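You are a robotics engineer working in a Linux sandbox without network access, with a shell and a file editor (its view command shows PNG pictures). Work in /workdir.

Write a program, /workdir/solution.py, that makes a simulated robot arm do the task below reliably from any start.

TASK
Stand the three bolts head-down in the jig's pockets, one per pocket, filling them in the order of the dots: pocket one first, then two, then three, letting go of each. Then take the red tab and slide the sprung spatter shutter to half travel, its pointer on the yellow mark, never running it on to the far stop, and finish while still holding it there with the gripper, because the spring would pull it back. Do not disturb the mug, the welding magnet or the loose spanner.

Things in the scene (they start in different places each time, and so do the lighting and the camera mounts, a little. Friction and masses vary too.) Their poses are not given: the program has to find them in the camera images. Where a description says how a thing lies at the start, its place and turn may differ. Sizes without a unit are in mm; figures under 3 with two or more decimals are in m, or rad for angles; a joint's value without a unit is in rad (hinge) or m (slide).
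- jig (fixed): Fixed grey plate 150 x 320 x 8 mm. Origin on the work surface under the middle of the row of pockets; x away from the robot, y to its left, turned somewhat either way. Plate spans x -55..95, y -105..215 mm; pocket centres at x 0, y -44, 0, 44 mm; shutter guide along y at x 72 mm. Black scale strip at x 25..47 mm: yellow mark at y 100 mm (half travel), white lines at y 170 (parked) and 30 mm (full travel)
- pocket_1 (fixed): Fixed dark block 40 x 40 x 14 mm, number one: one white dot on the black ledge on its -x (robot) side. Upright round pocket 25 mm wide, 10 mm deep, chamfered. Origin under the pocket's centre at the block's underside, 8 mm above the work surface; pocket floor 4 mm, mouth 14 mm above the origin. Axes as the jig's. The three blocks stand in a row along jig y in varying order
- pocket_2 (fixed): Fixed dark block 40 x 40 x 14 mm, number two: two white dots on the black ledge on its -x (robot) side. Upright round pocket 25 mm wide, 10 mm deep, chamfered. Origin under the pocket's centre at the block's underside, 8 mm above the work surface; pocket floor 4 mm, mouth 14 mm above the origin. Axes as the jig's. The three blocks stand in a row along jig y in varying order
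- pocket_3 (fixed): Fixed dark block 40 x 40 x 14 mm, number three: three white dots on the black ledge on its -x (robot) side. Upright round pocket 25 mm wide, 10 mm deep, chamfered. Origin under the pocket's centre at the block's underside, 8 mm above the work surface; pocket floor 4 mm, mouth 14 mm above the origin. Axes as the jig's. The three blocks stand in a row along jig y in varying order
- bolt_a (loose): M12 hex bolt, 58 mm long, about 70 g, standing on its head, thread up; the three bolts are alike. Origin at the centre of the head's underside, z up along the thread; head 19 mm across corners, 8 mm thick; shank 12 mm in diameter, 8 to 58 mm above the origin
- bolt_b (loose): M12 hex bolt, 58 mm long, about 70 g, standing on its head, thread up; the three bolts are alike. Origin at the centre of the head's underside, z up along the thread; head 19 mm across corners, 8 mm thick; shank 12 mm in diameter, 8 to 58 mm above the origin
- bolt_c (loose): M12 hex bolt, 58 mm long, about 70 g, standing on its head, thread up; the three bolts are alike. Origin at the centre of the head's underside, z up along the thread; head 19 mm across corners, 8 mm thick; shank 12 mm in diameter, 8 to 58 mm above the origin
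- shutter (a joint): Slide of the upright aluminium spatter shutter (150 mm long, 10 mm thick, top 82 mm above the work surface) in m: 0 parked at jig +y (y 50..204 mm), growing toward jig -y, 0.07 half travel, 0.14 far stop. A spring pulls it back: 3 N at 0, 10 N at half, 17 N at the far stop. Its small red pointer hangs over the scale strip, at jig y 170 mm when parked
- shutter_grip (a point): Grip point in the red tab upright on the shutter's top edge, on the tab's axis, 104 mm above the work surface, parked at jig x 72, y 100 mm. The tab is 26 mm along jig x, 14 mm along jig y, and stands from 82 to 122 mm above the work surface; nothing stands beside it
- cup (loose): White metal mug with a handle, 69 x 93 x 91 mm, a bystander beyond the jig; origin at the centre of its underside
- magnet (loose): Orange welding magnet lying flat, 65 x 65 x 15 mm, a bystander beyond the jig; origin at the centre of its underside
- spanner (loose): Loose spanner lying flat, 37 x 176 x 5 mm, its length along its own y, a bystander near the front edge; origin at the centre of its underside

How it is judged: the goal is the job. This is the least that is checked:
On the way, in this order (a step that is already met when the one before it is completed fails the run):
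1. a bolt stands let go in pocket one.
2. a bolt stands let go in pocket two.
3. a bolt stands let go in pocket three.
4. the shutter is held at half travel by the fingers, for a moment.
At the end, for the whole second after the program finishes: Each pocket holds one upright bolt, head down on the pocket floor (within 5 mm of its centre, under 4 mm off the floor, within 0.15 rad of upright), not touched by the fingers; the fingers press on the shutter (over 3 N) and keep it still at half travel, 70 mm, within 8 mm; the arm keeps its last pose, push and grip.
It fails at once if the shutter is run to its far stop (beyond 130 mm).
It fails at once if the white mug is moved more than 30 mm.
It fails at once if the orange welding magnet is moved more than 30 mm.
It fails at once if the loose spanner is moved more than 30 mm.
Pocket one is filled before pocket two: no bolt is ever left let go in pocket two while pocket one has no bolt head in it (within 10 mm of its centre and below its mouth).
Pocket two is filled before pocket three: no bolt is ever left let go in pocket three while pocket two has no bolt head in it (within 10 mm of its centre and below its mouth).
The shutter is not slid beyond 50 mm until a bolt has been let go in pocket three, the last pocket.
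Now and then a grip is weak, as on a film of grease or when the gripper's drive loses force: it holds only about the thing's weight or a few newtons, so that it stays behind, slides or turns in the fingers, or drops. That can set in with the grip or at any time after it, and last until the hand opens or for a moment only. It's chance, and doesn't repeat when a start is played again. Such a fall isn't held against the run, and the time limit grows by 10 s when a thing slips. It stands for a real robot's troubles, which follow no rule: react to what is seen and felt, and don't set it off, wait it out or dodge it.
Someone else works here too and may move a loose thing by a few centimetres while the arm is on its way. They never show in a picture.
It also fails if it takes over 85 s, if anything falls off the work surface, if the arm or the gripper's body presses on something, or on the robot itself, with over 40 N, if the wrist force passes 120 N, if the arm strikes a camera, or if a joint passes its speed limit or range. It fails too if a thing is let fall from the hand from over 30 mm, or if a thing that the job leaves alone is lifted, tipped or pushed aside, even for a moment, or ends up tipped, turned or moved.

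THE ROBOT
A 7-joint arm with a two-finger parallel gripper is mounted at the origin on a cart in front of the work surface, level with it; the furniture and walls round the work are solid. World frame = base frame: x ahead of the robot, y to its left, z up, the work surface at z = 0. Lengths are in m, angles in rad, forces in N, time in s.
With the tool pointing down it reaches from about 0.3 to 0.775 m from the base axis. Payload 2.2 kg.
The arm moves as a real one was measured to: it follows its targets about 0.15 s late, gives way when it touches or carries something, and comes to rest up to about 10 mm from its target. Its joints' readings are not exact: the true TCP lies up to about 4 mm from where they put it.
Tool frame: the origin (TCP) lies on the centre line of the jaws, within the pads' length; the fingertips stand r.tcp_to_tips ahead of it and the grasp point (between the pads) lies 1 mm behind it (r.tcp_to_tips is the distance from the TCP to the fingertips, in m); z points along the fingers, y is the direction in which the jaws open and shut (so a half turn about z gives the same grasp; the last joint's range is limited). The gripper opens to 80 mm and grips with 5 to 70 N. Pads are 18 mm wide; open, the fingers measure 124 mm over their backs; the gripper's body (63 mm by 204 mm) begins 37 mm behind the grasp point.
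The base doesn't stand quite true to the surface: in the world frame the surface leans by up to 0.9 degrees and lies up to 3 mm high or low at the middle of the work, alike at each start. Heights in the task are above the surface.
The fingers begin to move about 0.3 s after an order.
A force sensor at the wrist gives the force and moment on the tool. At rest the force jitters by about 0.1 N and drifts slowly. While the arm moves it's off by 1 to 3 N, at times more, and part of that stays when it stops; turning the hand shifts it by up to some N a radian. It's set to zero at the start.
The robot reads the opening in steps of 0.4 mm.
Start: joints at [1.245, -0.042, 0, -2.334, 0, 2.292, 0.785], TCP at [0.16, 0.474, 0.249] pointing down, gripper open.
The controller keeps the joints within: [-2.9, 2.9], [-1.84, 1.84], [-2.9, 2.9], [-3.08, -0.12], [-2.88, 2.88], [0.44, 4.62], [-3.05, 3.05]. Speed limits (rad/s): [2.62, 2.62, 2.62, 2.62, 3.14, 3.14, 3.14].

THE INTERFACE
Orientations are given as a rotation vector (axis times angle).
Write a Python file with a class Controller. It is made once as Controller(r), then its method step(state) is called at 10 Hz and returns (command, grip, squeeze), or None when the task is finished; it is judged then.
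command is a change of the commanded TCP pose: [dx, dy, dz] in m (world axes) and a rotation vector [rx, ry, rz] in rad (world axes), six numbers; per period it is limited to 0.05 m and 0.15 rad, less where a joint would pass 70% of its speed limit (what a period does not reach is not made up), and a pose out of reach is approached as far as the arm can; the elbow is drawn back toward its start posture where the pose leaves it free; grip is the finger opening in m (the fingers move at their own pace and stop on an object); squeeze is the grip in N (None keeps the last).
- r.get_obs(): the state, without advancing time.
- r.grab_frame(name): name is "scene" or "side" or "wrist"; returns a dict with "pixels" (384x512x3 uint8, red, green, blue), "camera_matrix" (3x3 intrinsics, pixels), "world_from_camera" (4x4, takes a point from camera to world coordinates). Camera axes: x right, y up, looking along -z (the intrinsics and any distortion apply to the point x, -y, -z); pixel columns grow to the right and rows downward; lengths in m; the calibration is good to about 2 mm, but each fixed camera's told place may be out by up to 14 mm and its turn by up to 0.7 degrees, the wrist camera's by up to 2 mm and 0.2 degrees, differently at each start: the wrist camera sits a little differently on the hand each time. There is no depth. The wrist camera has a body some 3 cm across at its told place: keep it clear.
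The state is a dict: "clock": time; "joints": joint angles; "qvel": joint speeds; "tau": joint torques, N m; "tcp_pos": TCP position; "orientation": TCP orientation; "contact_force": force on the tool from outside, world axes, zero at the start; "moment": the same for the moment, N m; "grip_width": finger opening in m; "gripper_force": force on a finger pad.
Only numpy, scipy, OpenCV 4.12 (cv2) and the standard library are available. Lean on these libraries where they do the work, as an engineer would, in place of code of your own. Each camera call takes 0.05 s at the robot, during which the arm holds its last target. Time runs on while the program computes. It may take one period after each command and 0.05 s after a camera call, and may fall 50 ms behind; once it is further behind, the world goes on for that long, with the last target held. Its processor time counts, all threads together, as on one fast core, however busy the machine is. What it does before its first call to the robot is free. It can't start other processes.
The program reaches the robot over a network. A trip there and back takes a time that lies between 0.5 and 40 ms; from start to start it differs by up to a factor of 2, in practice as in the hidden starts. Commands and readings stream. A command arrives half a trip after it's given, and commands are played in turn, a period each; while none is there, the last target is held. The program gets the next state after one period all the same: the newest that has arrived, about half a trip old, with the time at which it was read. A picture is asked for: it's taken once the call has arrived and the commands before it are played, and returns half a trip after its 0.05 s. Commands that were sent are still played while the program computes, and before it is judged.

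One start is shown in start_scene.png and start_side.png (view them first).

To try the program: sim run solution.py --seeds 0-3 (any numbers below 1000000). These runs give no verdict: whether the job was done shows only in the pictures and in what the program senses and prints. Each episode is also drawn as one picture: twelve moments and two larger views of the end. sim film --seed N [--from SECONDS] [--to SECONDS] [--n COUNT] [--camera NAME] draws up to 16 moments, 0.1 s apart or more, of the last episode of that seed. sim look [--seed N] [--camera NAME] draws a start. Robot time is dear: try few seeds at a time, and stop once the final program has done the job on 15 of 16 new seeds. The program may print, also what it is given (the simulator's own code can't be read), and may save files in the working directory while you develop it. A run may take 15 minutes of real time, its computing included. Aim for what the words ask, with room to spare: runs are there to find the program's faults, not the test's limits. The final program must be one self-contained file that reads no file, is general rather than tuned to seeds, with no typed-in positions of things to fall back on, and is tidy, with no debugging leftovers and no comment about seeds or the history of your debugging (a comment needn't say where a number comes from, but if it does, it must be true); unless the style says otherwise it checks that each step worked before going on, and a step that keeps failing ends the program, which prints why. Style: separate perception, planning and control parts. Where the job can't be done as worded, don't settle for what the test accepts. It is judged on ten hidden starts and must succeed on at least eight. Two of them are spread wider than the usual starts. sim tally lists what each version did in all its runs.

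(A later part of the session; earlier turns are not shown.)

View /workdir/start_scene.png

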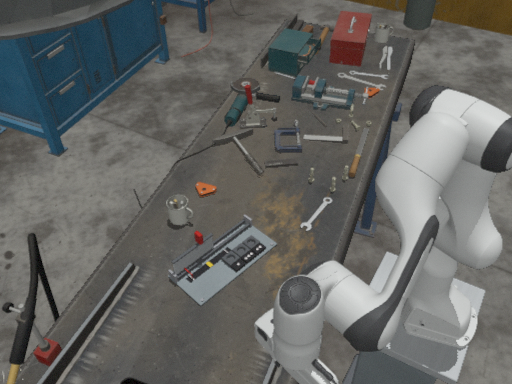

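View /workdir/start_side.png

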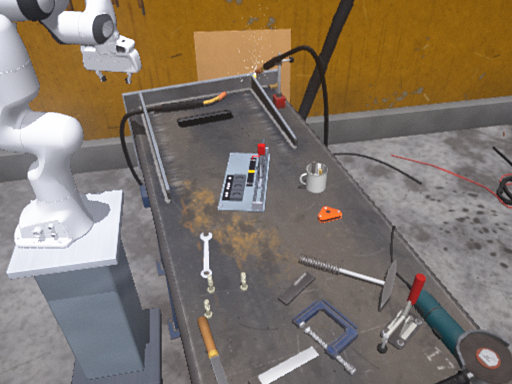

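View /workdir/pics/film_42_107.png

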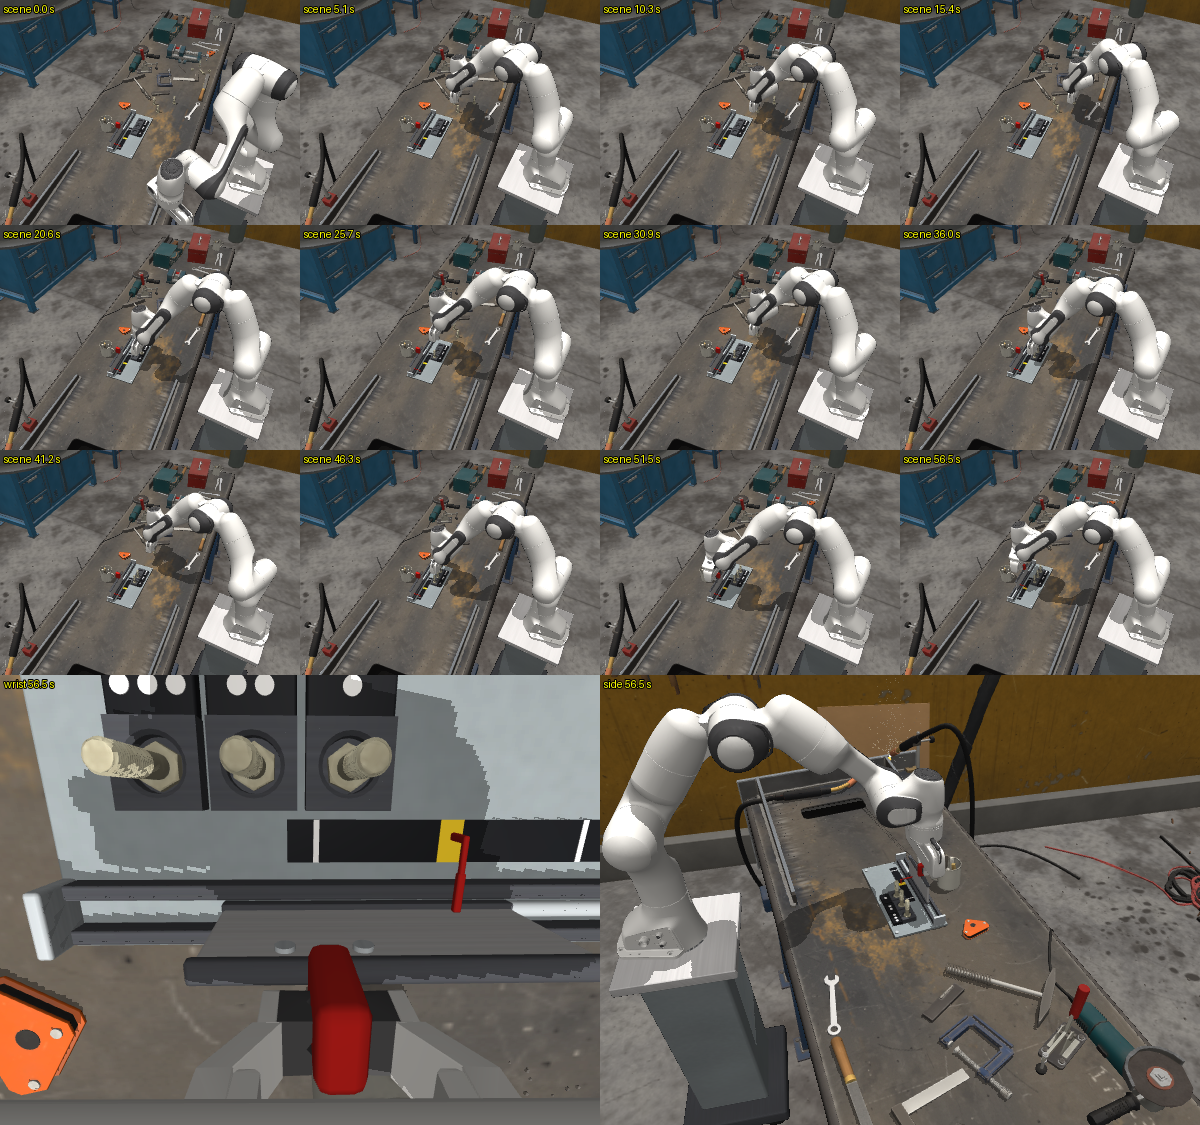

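```bash
cd /workdir && sim run solution.py --seeds 108-111
```

```text
seed 108: ran (54.0 s)
  peaks (forces smoothed over 0.04 s; joint_speed as a share of its limit): {'wrist_N': 10.74, 'joint_speed': 0.47}; upsets: ['bolt_a was moved 27 mm at 5.0 s']
  printed:
      2.5 s  finding the jig: done
     17.5 s  filling pocket 1: done
     31.6 s  filling pocket 2: done
     44.4 s  filling pocket 3: done
     52.7 s  shutter held at 71.1 mm
     52.7 s  sliding the shutter: done
seed 109: ran (52.87 s, 0.06 s of it while the program computed)
  peaks (forces smoothed over 0.04 s; joint_speed as a share of its limit): {'wrist_N': 11.04, 'joint_speed': 0.48}
  printed:
      2.4 s  finding the jig: done
     17.5 s  filling pocket 1: done
     31.1 s  filling pocket 2: done
     43.3 s  filling pocket 3: done
     51.6 s  shutter held at 69.1 mm
     51.6 s  sliding the shutter: done
seed 110: ran (52.72 s)
  peaks (forces smoothed over 0.04 s; joint_speed as a share of its limit): {'wrist_N': 10.55, 'joint_speed': 0.43}
  printed:
      2.3 s  finding the jig: done
     15.0 s  filling pocket 1: done
     27.8 s  filling pocket 2: done
     32.5 s  poor grip: 9 N at 11 mm
     42.6 s  filling pocket 3: done
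     51.4 s  shutter held at 71.0 mm
     51.4 s  sliding the shutter: done
seed 111: ran (48.16 s, 0.05 s of it while the program computed)
  peaks (forces smoothed over 0.04 s; joint_speed as a share of its limit): {'wrist_N': 10.5, 'joint_speed': 0.48}
  printed:
      2.7 s  finding the jig: done
     14.5 s  filling pocket 1: done
     26.9 s  filling pocket 2: done
     38.7 s  filling pocket 3: done
     46.9 s  shutter held at 71.0 mm
     46.9 s  sliding the shutter: done
seed 108 drawn, picture: /workdir/pics/film_46_108.png
seed 109 drawn, picture: /workdir/pics/film_46_109.png
seed 110 drawn, picture: /workdir/pics/film_46_110.png
seed 111 drawn, picture: /workdir/pics/film_46_111.png
4 run
```

```bash
cd /workdir && sim run solution.py --seeds 112-115
```

```text
seed 112: ran (49.52 s)
  peaks (forces smoothed over 0.04 s; joint_speed as a share of its limit): {'wrist_N': 11.33, 'joint_speed': 0.44}
  printed:
      2.4 s  finding the jig: done
     14.8 s  filling pocket 1: done
     27.6 s  filling pocket 2: done
     40.0 s  filling pocket 3: done
     48.2 s  shutter held at 69.8 mm
     48.2 s  sliding the shutter: done
seed 113: ran (53.78 s)
  peaks (forces smoothed over 0.04 s; joint_speed as a share of its limit): {'wrist_N': 10.9, 'joint_speed': 0.42}
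  printed:
      2.5 s  finding the jig: done
     14.3 s  filling pocket 1: done
     27.6 s  filling pocket 2: done
     32.9 s  poor grip: 6 N at 11 mm
     34.6 s  poor grip: 6 N at 11 mm
     44.2 s  filling pocket 3: done
     52.5 s  shutter held at 71.1 mm
     52.5 s  sliding the shutter: done
seed 114: ran (46.07 s)
  peaks (forces smoothed over 0.04 s; joint_speed as a share of its limit): {'wrist_N': 10.67, 'joint_speed': 0.4}
  printed:
      2.6 s  finding the jig: done
     14.1 s  filling pocket 1: done
     25.9 s  filling pocket 2: done
     36.6 s  filling pocket 3: done
     44.8 s  shutter held at 71.6 mm
     44.8 s  sliding the shutter: done
seed 115: ran (51.58 s)
  peaks (forces smoothed over 0.04 s; joint_speed as a share of its limit): {'wrist_N': 11.01, 'joint_speed': 0.42}
  printed:
      2.4 s  finding the jig: done
     15.5 s  filling pocket 1: done
     28.4 s  filling pocket 2: done
     42.1 s  filling pocket 3: done
     50.3 s  shutter held at 71.6 mm
     50.3 s  sliding the shutter: done
seed 112 drawn, picture: /workdir/pics/film_50_112.png
seed 113 drawn, picture: /workdir/pics/film_50_113.png
seed 114 drawn, picture: /workdir/pics/film_50_114.png
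seed 115 drawn, picture: /workdir/pics/film_50_115.png
4 run
```

```bash
cd /workdir && sim run solution.py --seeds 116-119
```

```text
seed 116: ran (49.69 s)
  peaks (forces smoothed over 0.04 s; joint_speed as a share of its limit): {'wrist_N': 14.86, 'joint_speed': 0.43}
  printed:
      2.4 s  finding the jig: done
     14.2 s  filling pocket 1: done
     26.8 s  filling pocket 2: done
     39.2 s  filling pocket 3: done
     48.4 s  shutter held at 70.2 mm
     48.4 s  sliding the shutter: done
seed 117: ran (49.03 s)
  peaks (forces smoothed over 0.04 s; joint_speed as a share of its limit): {'wrist_N': 11.03, 'joint_speed': 0.4}; upsets: ['bolt_a was moved 29 mm at 3.6 s']
  printed:
      2.6 s  finding the jig: done
     15.1 s  filling pocket 1: done
     24.2 s  putting the bolt down: the grip gave way over the pocket
     26.6 s  filling pocket 2: done
     30.8 s  poor grip: 14 N at 11 mm
     39.6 s  filling pocket 3: done
     47.7 s  shutter held at 71.2 mm
     47.7 s  sliding the shutter: done
seed 118: ran (57.13 s, 0.07 s of it while the program computed)
  peaks (forces smoothed over 0.04 s; joint_speed as a share of its limit): {'wrist_N': 11.46, 'joint_speed': 0.42}; upsets: ['bolt_a was moved 15 mm at 4.2 s']
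  printed:
      2.5 s  finding the jig: done
     15.0 s  filling pocket 1: done
     20.8 s  putting the bolt down: it did not come up with the hand
     23.2 s  filling pocket 2: no bolt stands in the pocket yet
     34.6 s  filling pocket 2: done
     47.6 s  filling pocket 3: done
     55.8 s  shutter held at 71.7 mm
     55.8 s  sliding the shutter: done
seed 119: ran (57.78 s)
  peaks (forces smoothed over 0.04 s; joint_speed as a share of its limit): {'wrist_N': 10.7, 'joint_speed': 0.41}; upsets: ['bolt_a was moved 27 mm at 5.1 s']
  printed:
      2.7 s  finding the jig: done
     17.0 s  filling pocket 1: done
     22.6 s  putting the bolt down: it did not come up with the hand
     24.4 s  filling pocket 2: no bolt stands in the pocket yet
     35.6 s  filling pocket 2: done
     48.2 s  filling pocket 3: done
     56.5 s  shutter held at 70.8 mm
     56.5 s  sliding the shutter: done
seed 116 drawn, picture: /workdir/pics/film_54_116.png
seed 117 drawn, picture: /workdir/pics/film_54_117.png
seed 118 drawn, picture: /workdir/pics/film_54_118.png
seed 119 drawn, picture: /workdir/pics/film_54_119.png
4 run
```

```bash
cd /workdir && python3 - <<'E'
import cv2,glob,numpy as np
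W=[];S=[]
for s in range(104,120):
    f=sorted(glob.glob(f'pics/film_*_{s}.png'))[-1]
    im=cv2.imread(f)
    w=cv2.resize(im[675:1125,:600],(400,300),interpolation=cv2.INTER_AREA); d=cv2.resize(im[675:1125,600:],(480,360),interpolation=cv2.INTER_AREA)
    for x in (w,d): cv2.putText(x,str(s),(5,40),0,0.8,(0,255,0),2)
    W.append(w);S.append(d)
for n,L in (('ends_w.png',W),('ends_s.png',S)):
    cv2.imwrite(n,np.vstack([np.hstack(L[i:i+4]) for i in range(0,16,4)]))
E
sim tally; awk 'length>105{print FILENAME": "FNR": "length}' solution.py; python3 -m pyflakes solution.py 2>&1 | head; grep -n -i -E 'seed|debug|open\(|pickle' solution.py
```

View /workdir/ends_w.png

View /workdir/ends_s.png

```text
versions 1-3: 10 runs
version 4, dev.py: 2 runs, on seeds 2-3; peak wrist force 25 N, highest fall 0 mm, largest shift of a thing to be left alone 0 mm
version 5, dev.py: 4 runs, on seeds 4-7; peak wrist force 11 N, highest fall 0 mm, largest shift of a thing to be left alone 0 mm
version 6, ib.py: 2 runs, on seeds 10-11; peak wrist force 4 N, highest fall 9 mm, largest shift of a thing to be left alone 0 mm
version 7, ia.py: 2 runs, on seeds 8-9; peak wrist force 11 N, highest fall 1 mm, largest shift of a thing to be left alone 0 mm
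version 8, ib.py: 4 runs, on seeds 10-13; peak wrist force 13 N, highest fall 12 mm, largest shift of a thing to be left alone 0 mm
version 9, ib.py: 4 runs, on seeds 11-14; peak wrist force 12 N, highest fall 12 mm, largest shift of a thing to be left alone 0 mm
version 10, ib.py: 2 runs, on seeds 14-15; peak wrist force 11 N, highest fall 10 mm, largest shift of a thing to be left alone 0 mm
version 11, ib.py: 2 runs, on seeds 15-16; peak wrist force 19 N, highest fall 12 mm, largest shift of a thing to be left alone 0 mm
version 12, solution.py: 4 runs, on seeds 100-103; peak wrist force 11 N, highest fall 0 mm, largest shift of a thing to be left alone 0 mm
version 13, ib.py: 1 runs, on seeds 16; peak wrist force 8 N, highest fall 5 mm, largest shift of a thing to be left alone 0 mm
version 14, dev.py: 1 runs, on seeds 103; peak wrist force 11 N, highest fall 0 mm, largest shift of a thing to be left alone 0 mm
version 15, solution.py as it stands: 16 runs, on seeds 104-119; peak wrist force 17 N, highest fall 0 mm, largest shift of a thing to be left alone 0 mm
```

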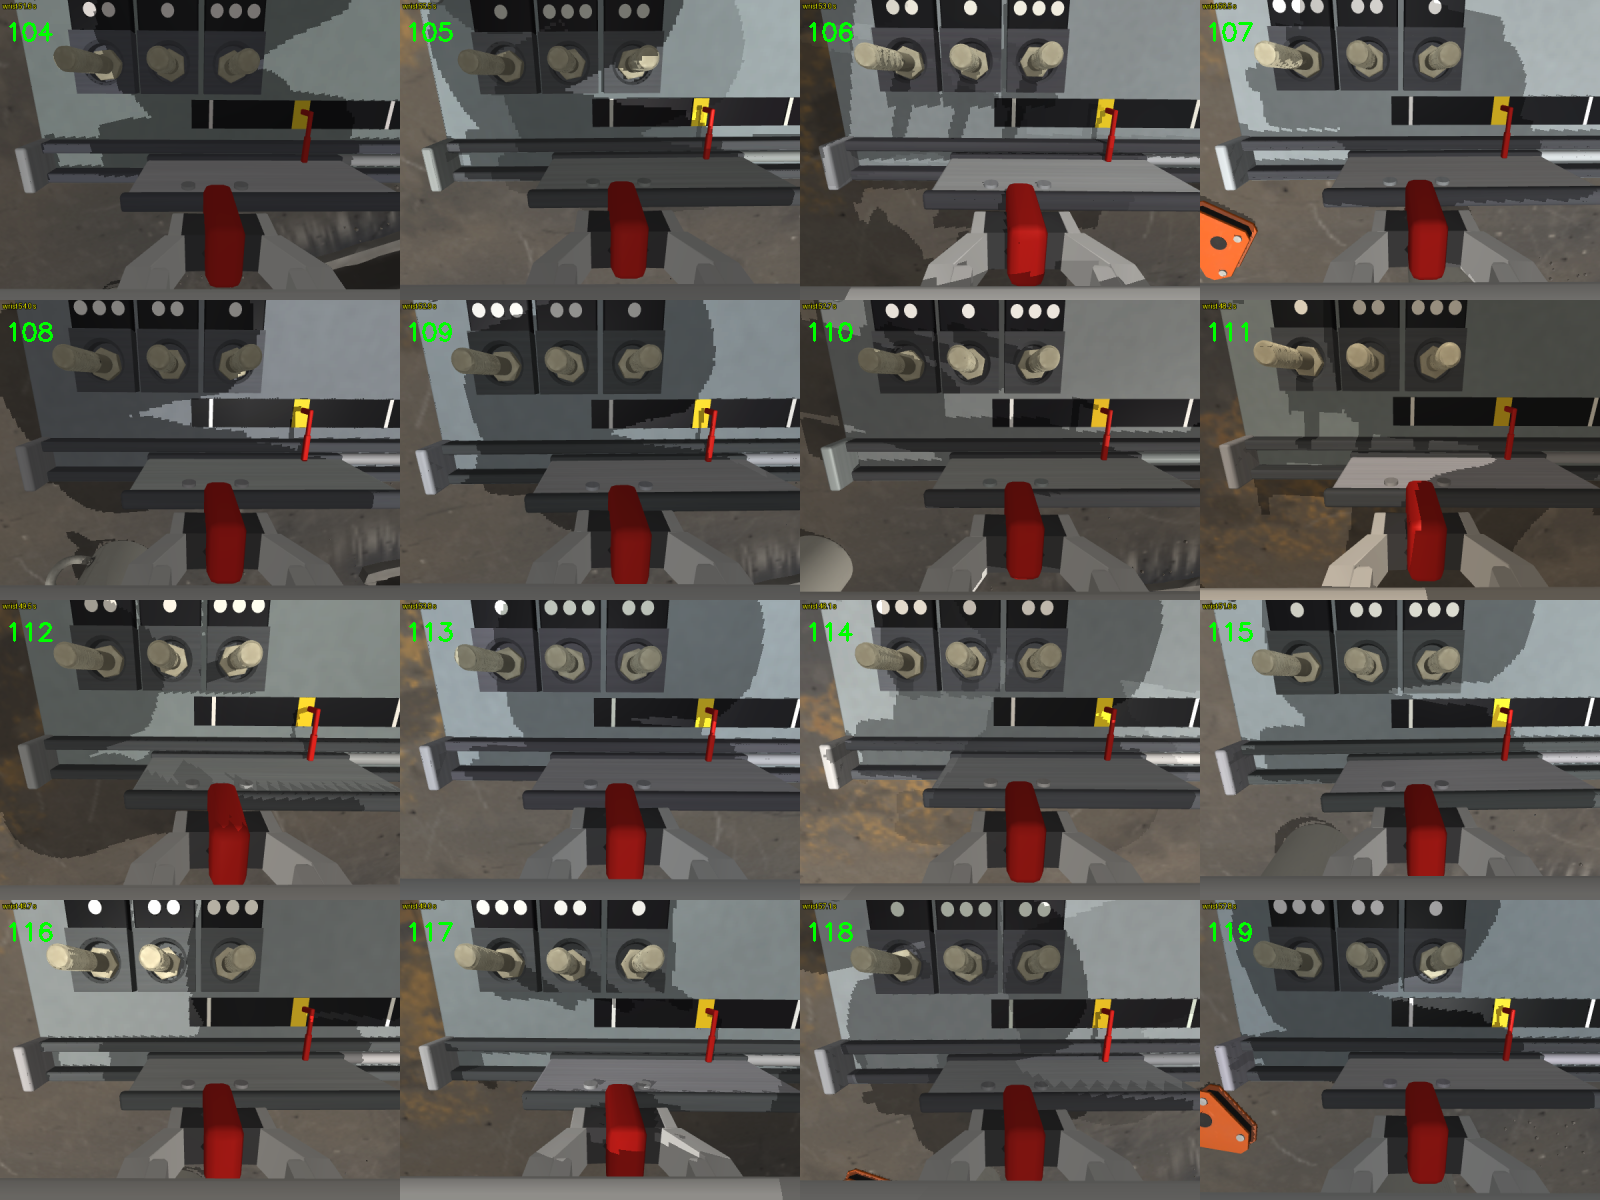

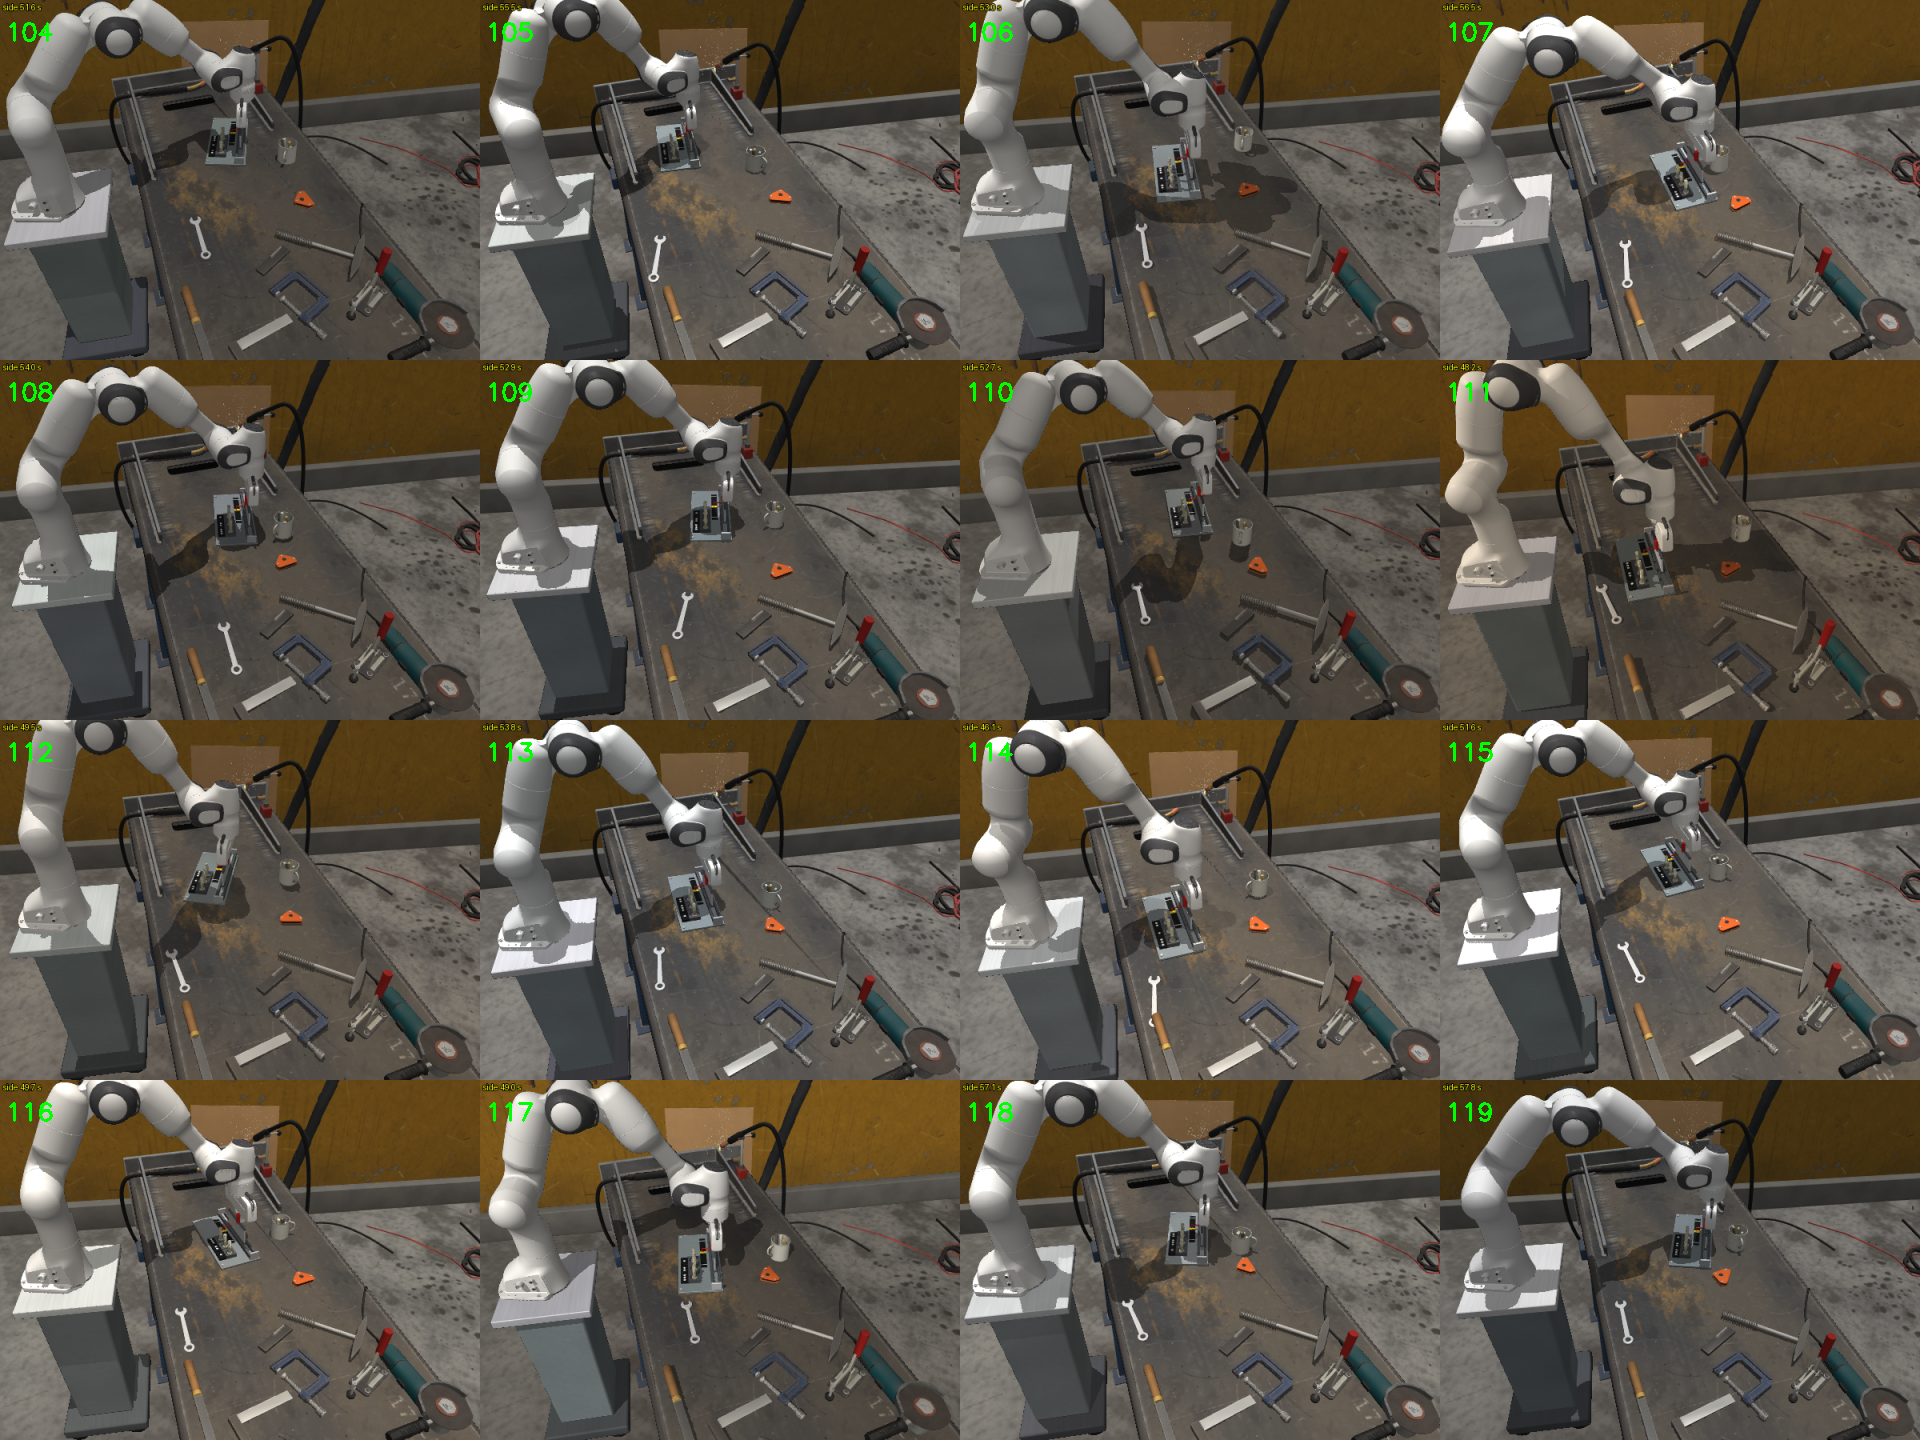

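```bash
cd /workdir && sim film --seed 106 --from 12 --to 45 --n 12 --camera wrist
```

```text
picture: /workdir/pics/part_2_106.png
```

View /workdir/pics/part_2_106.png

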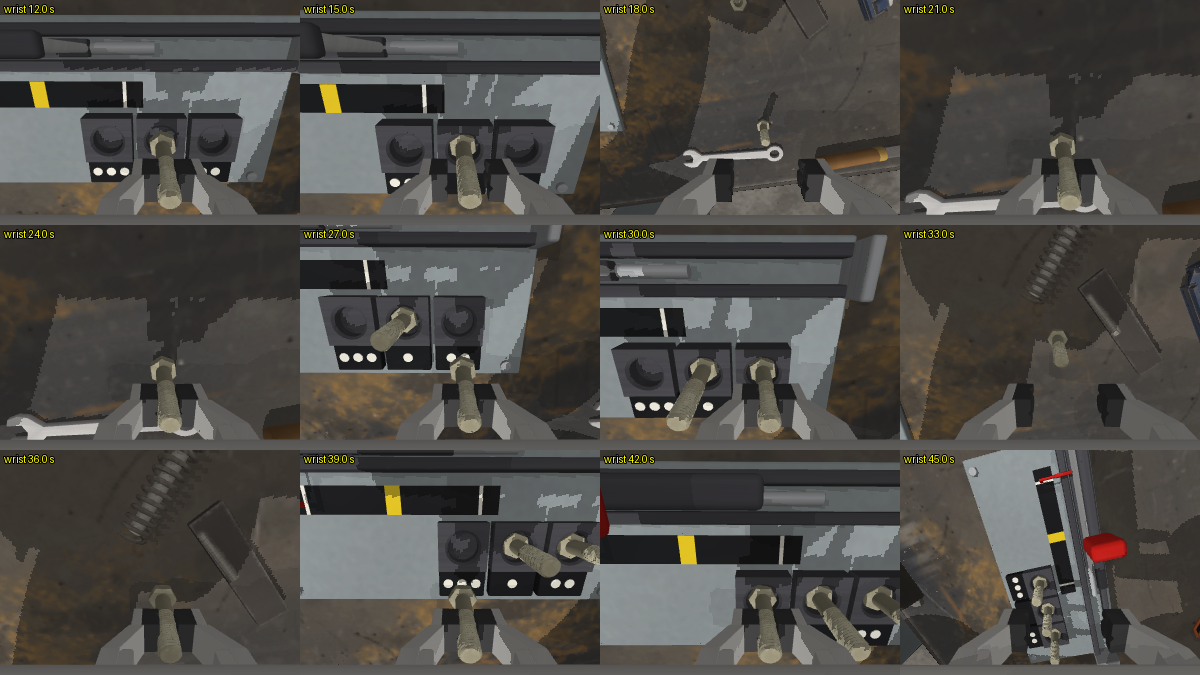

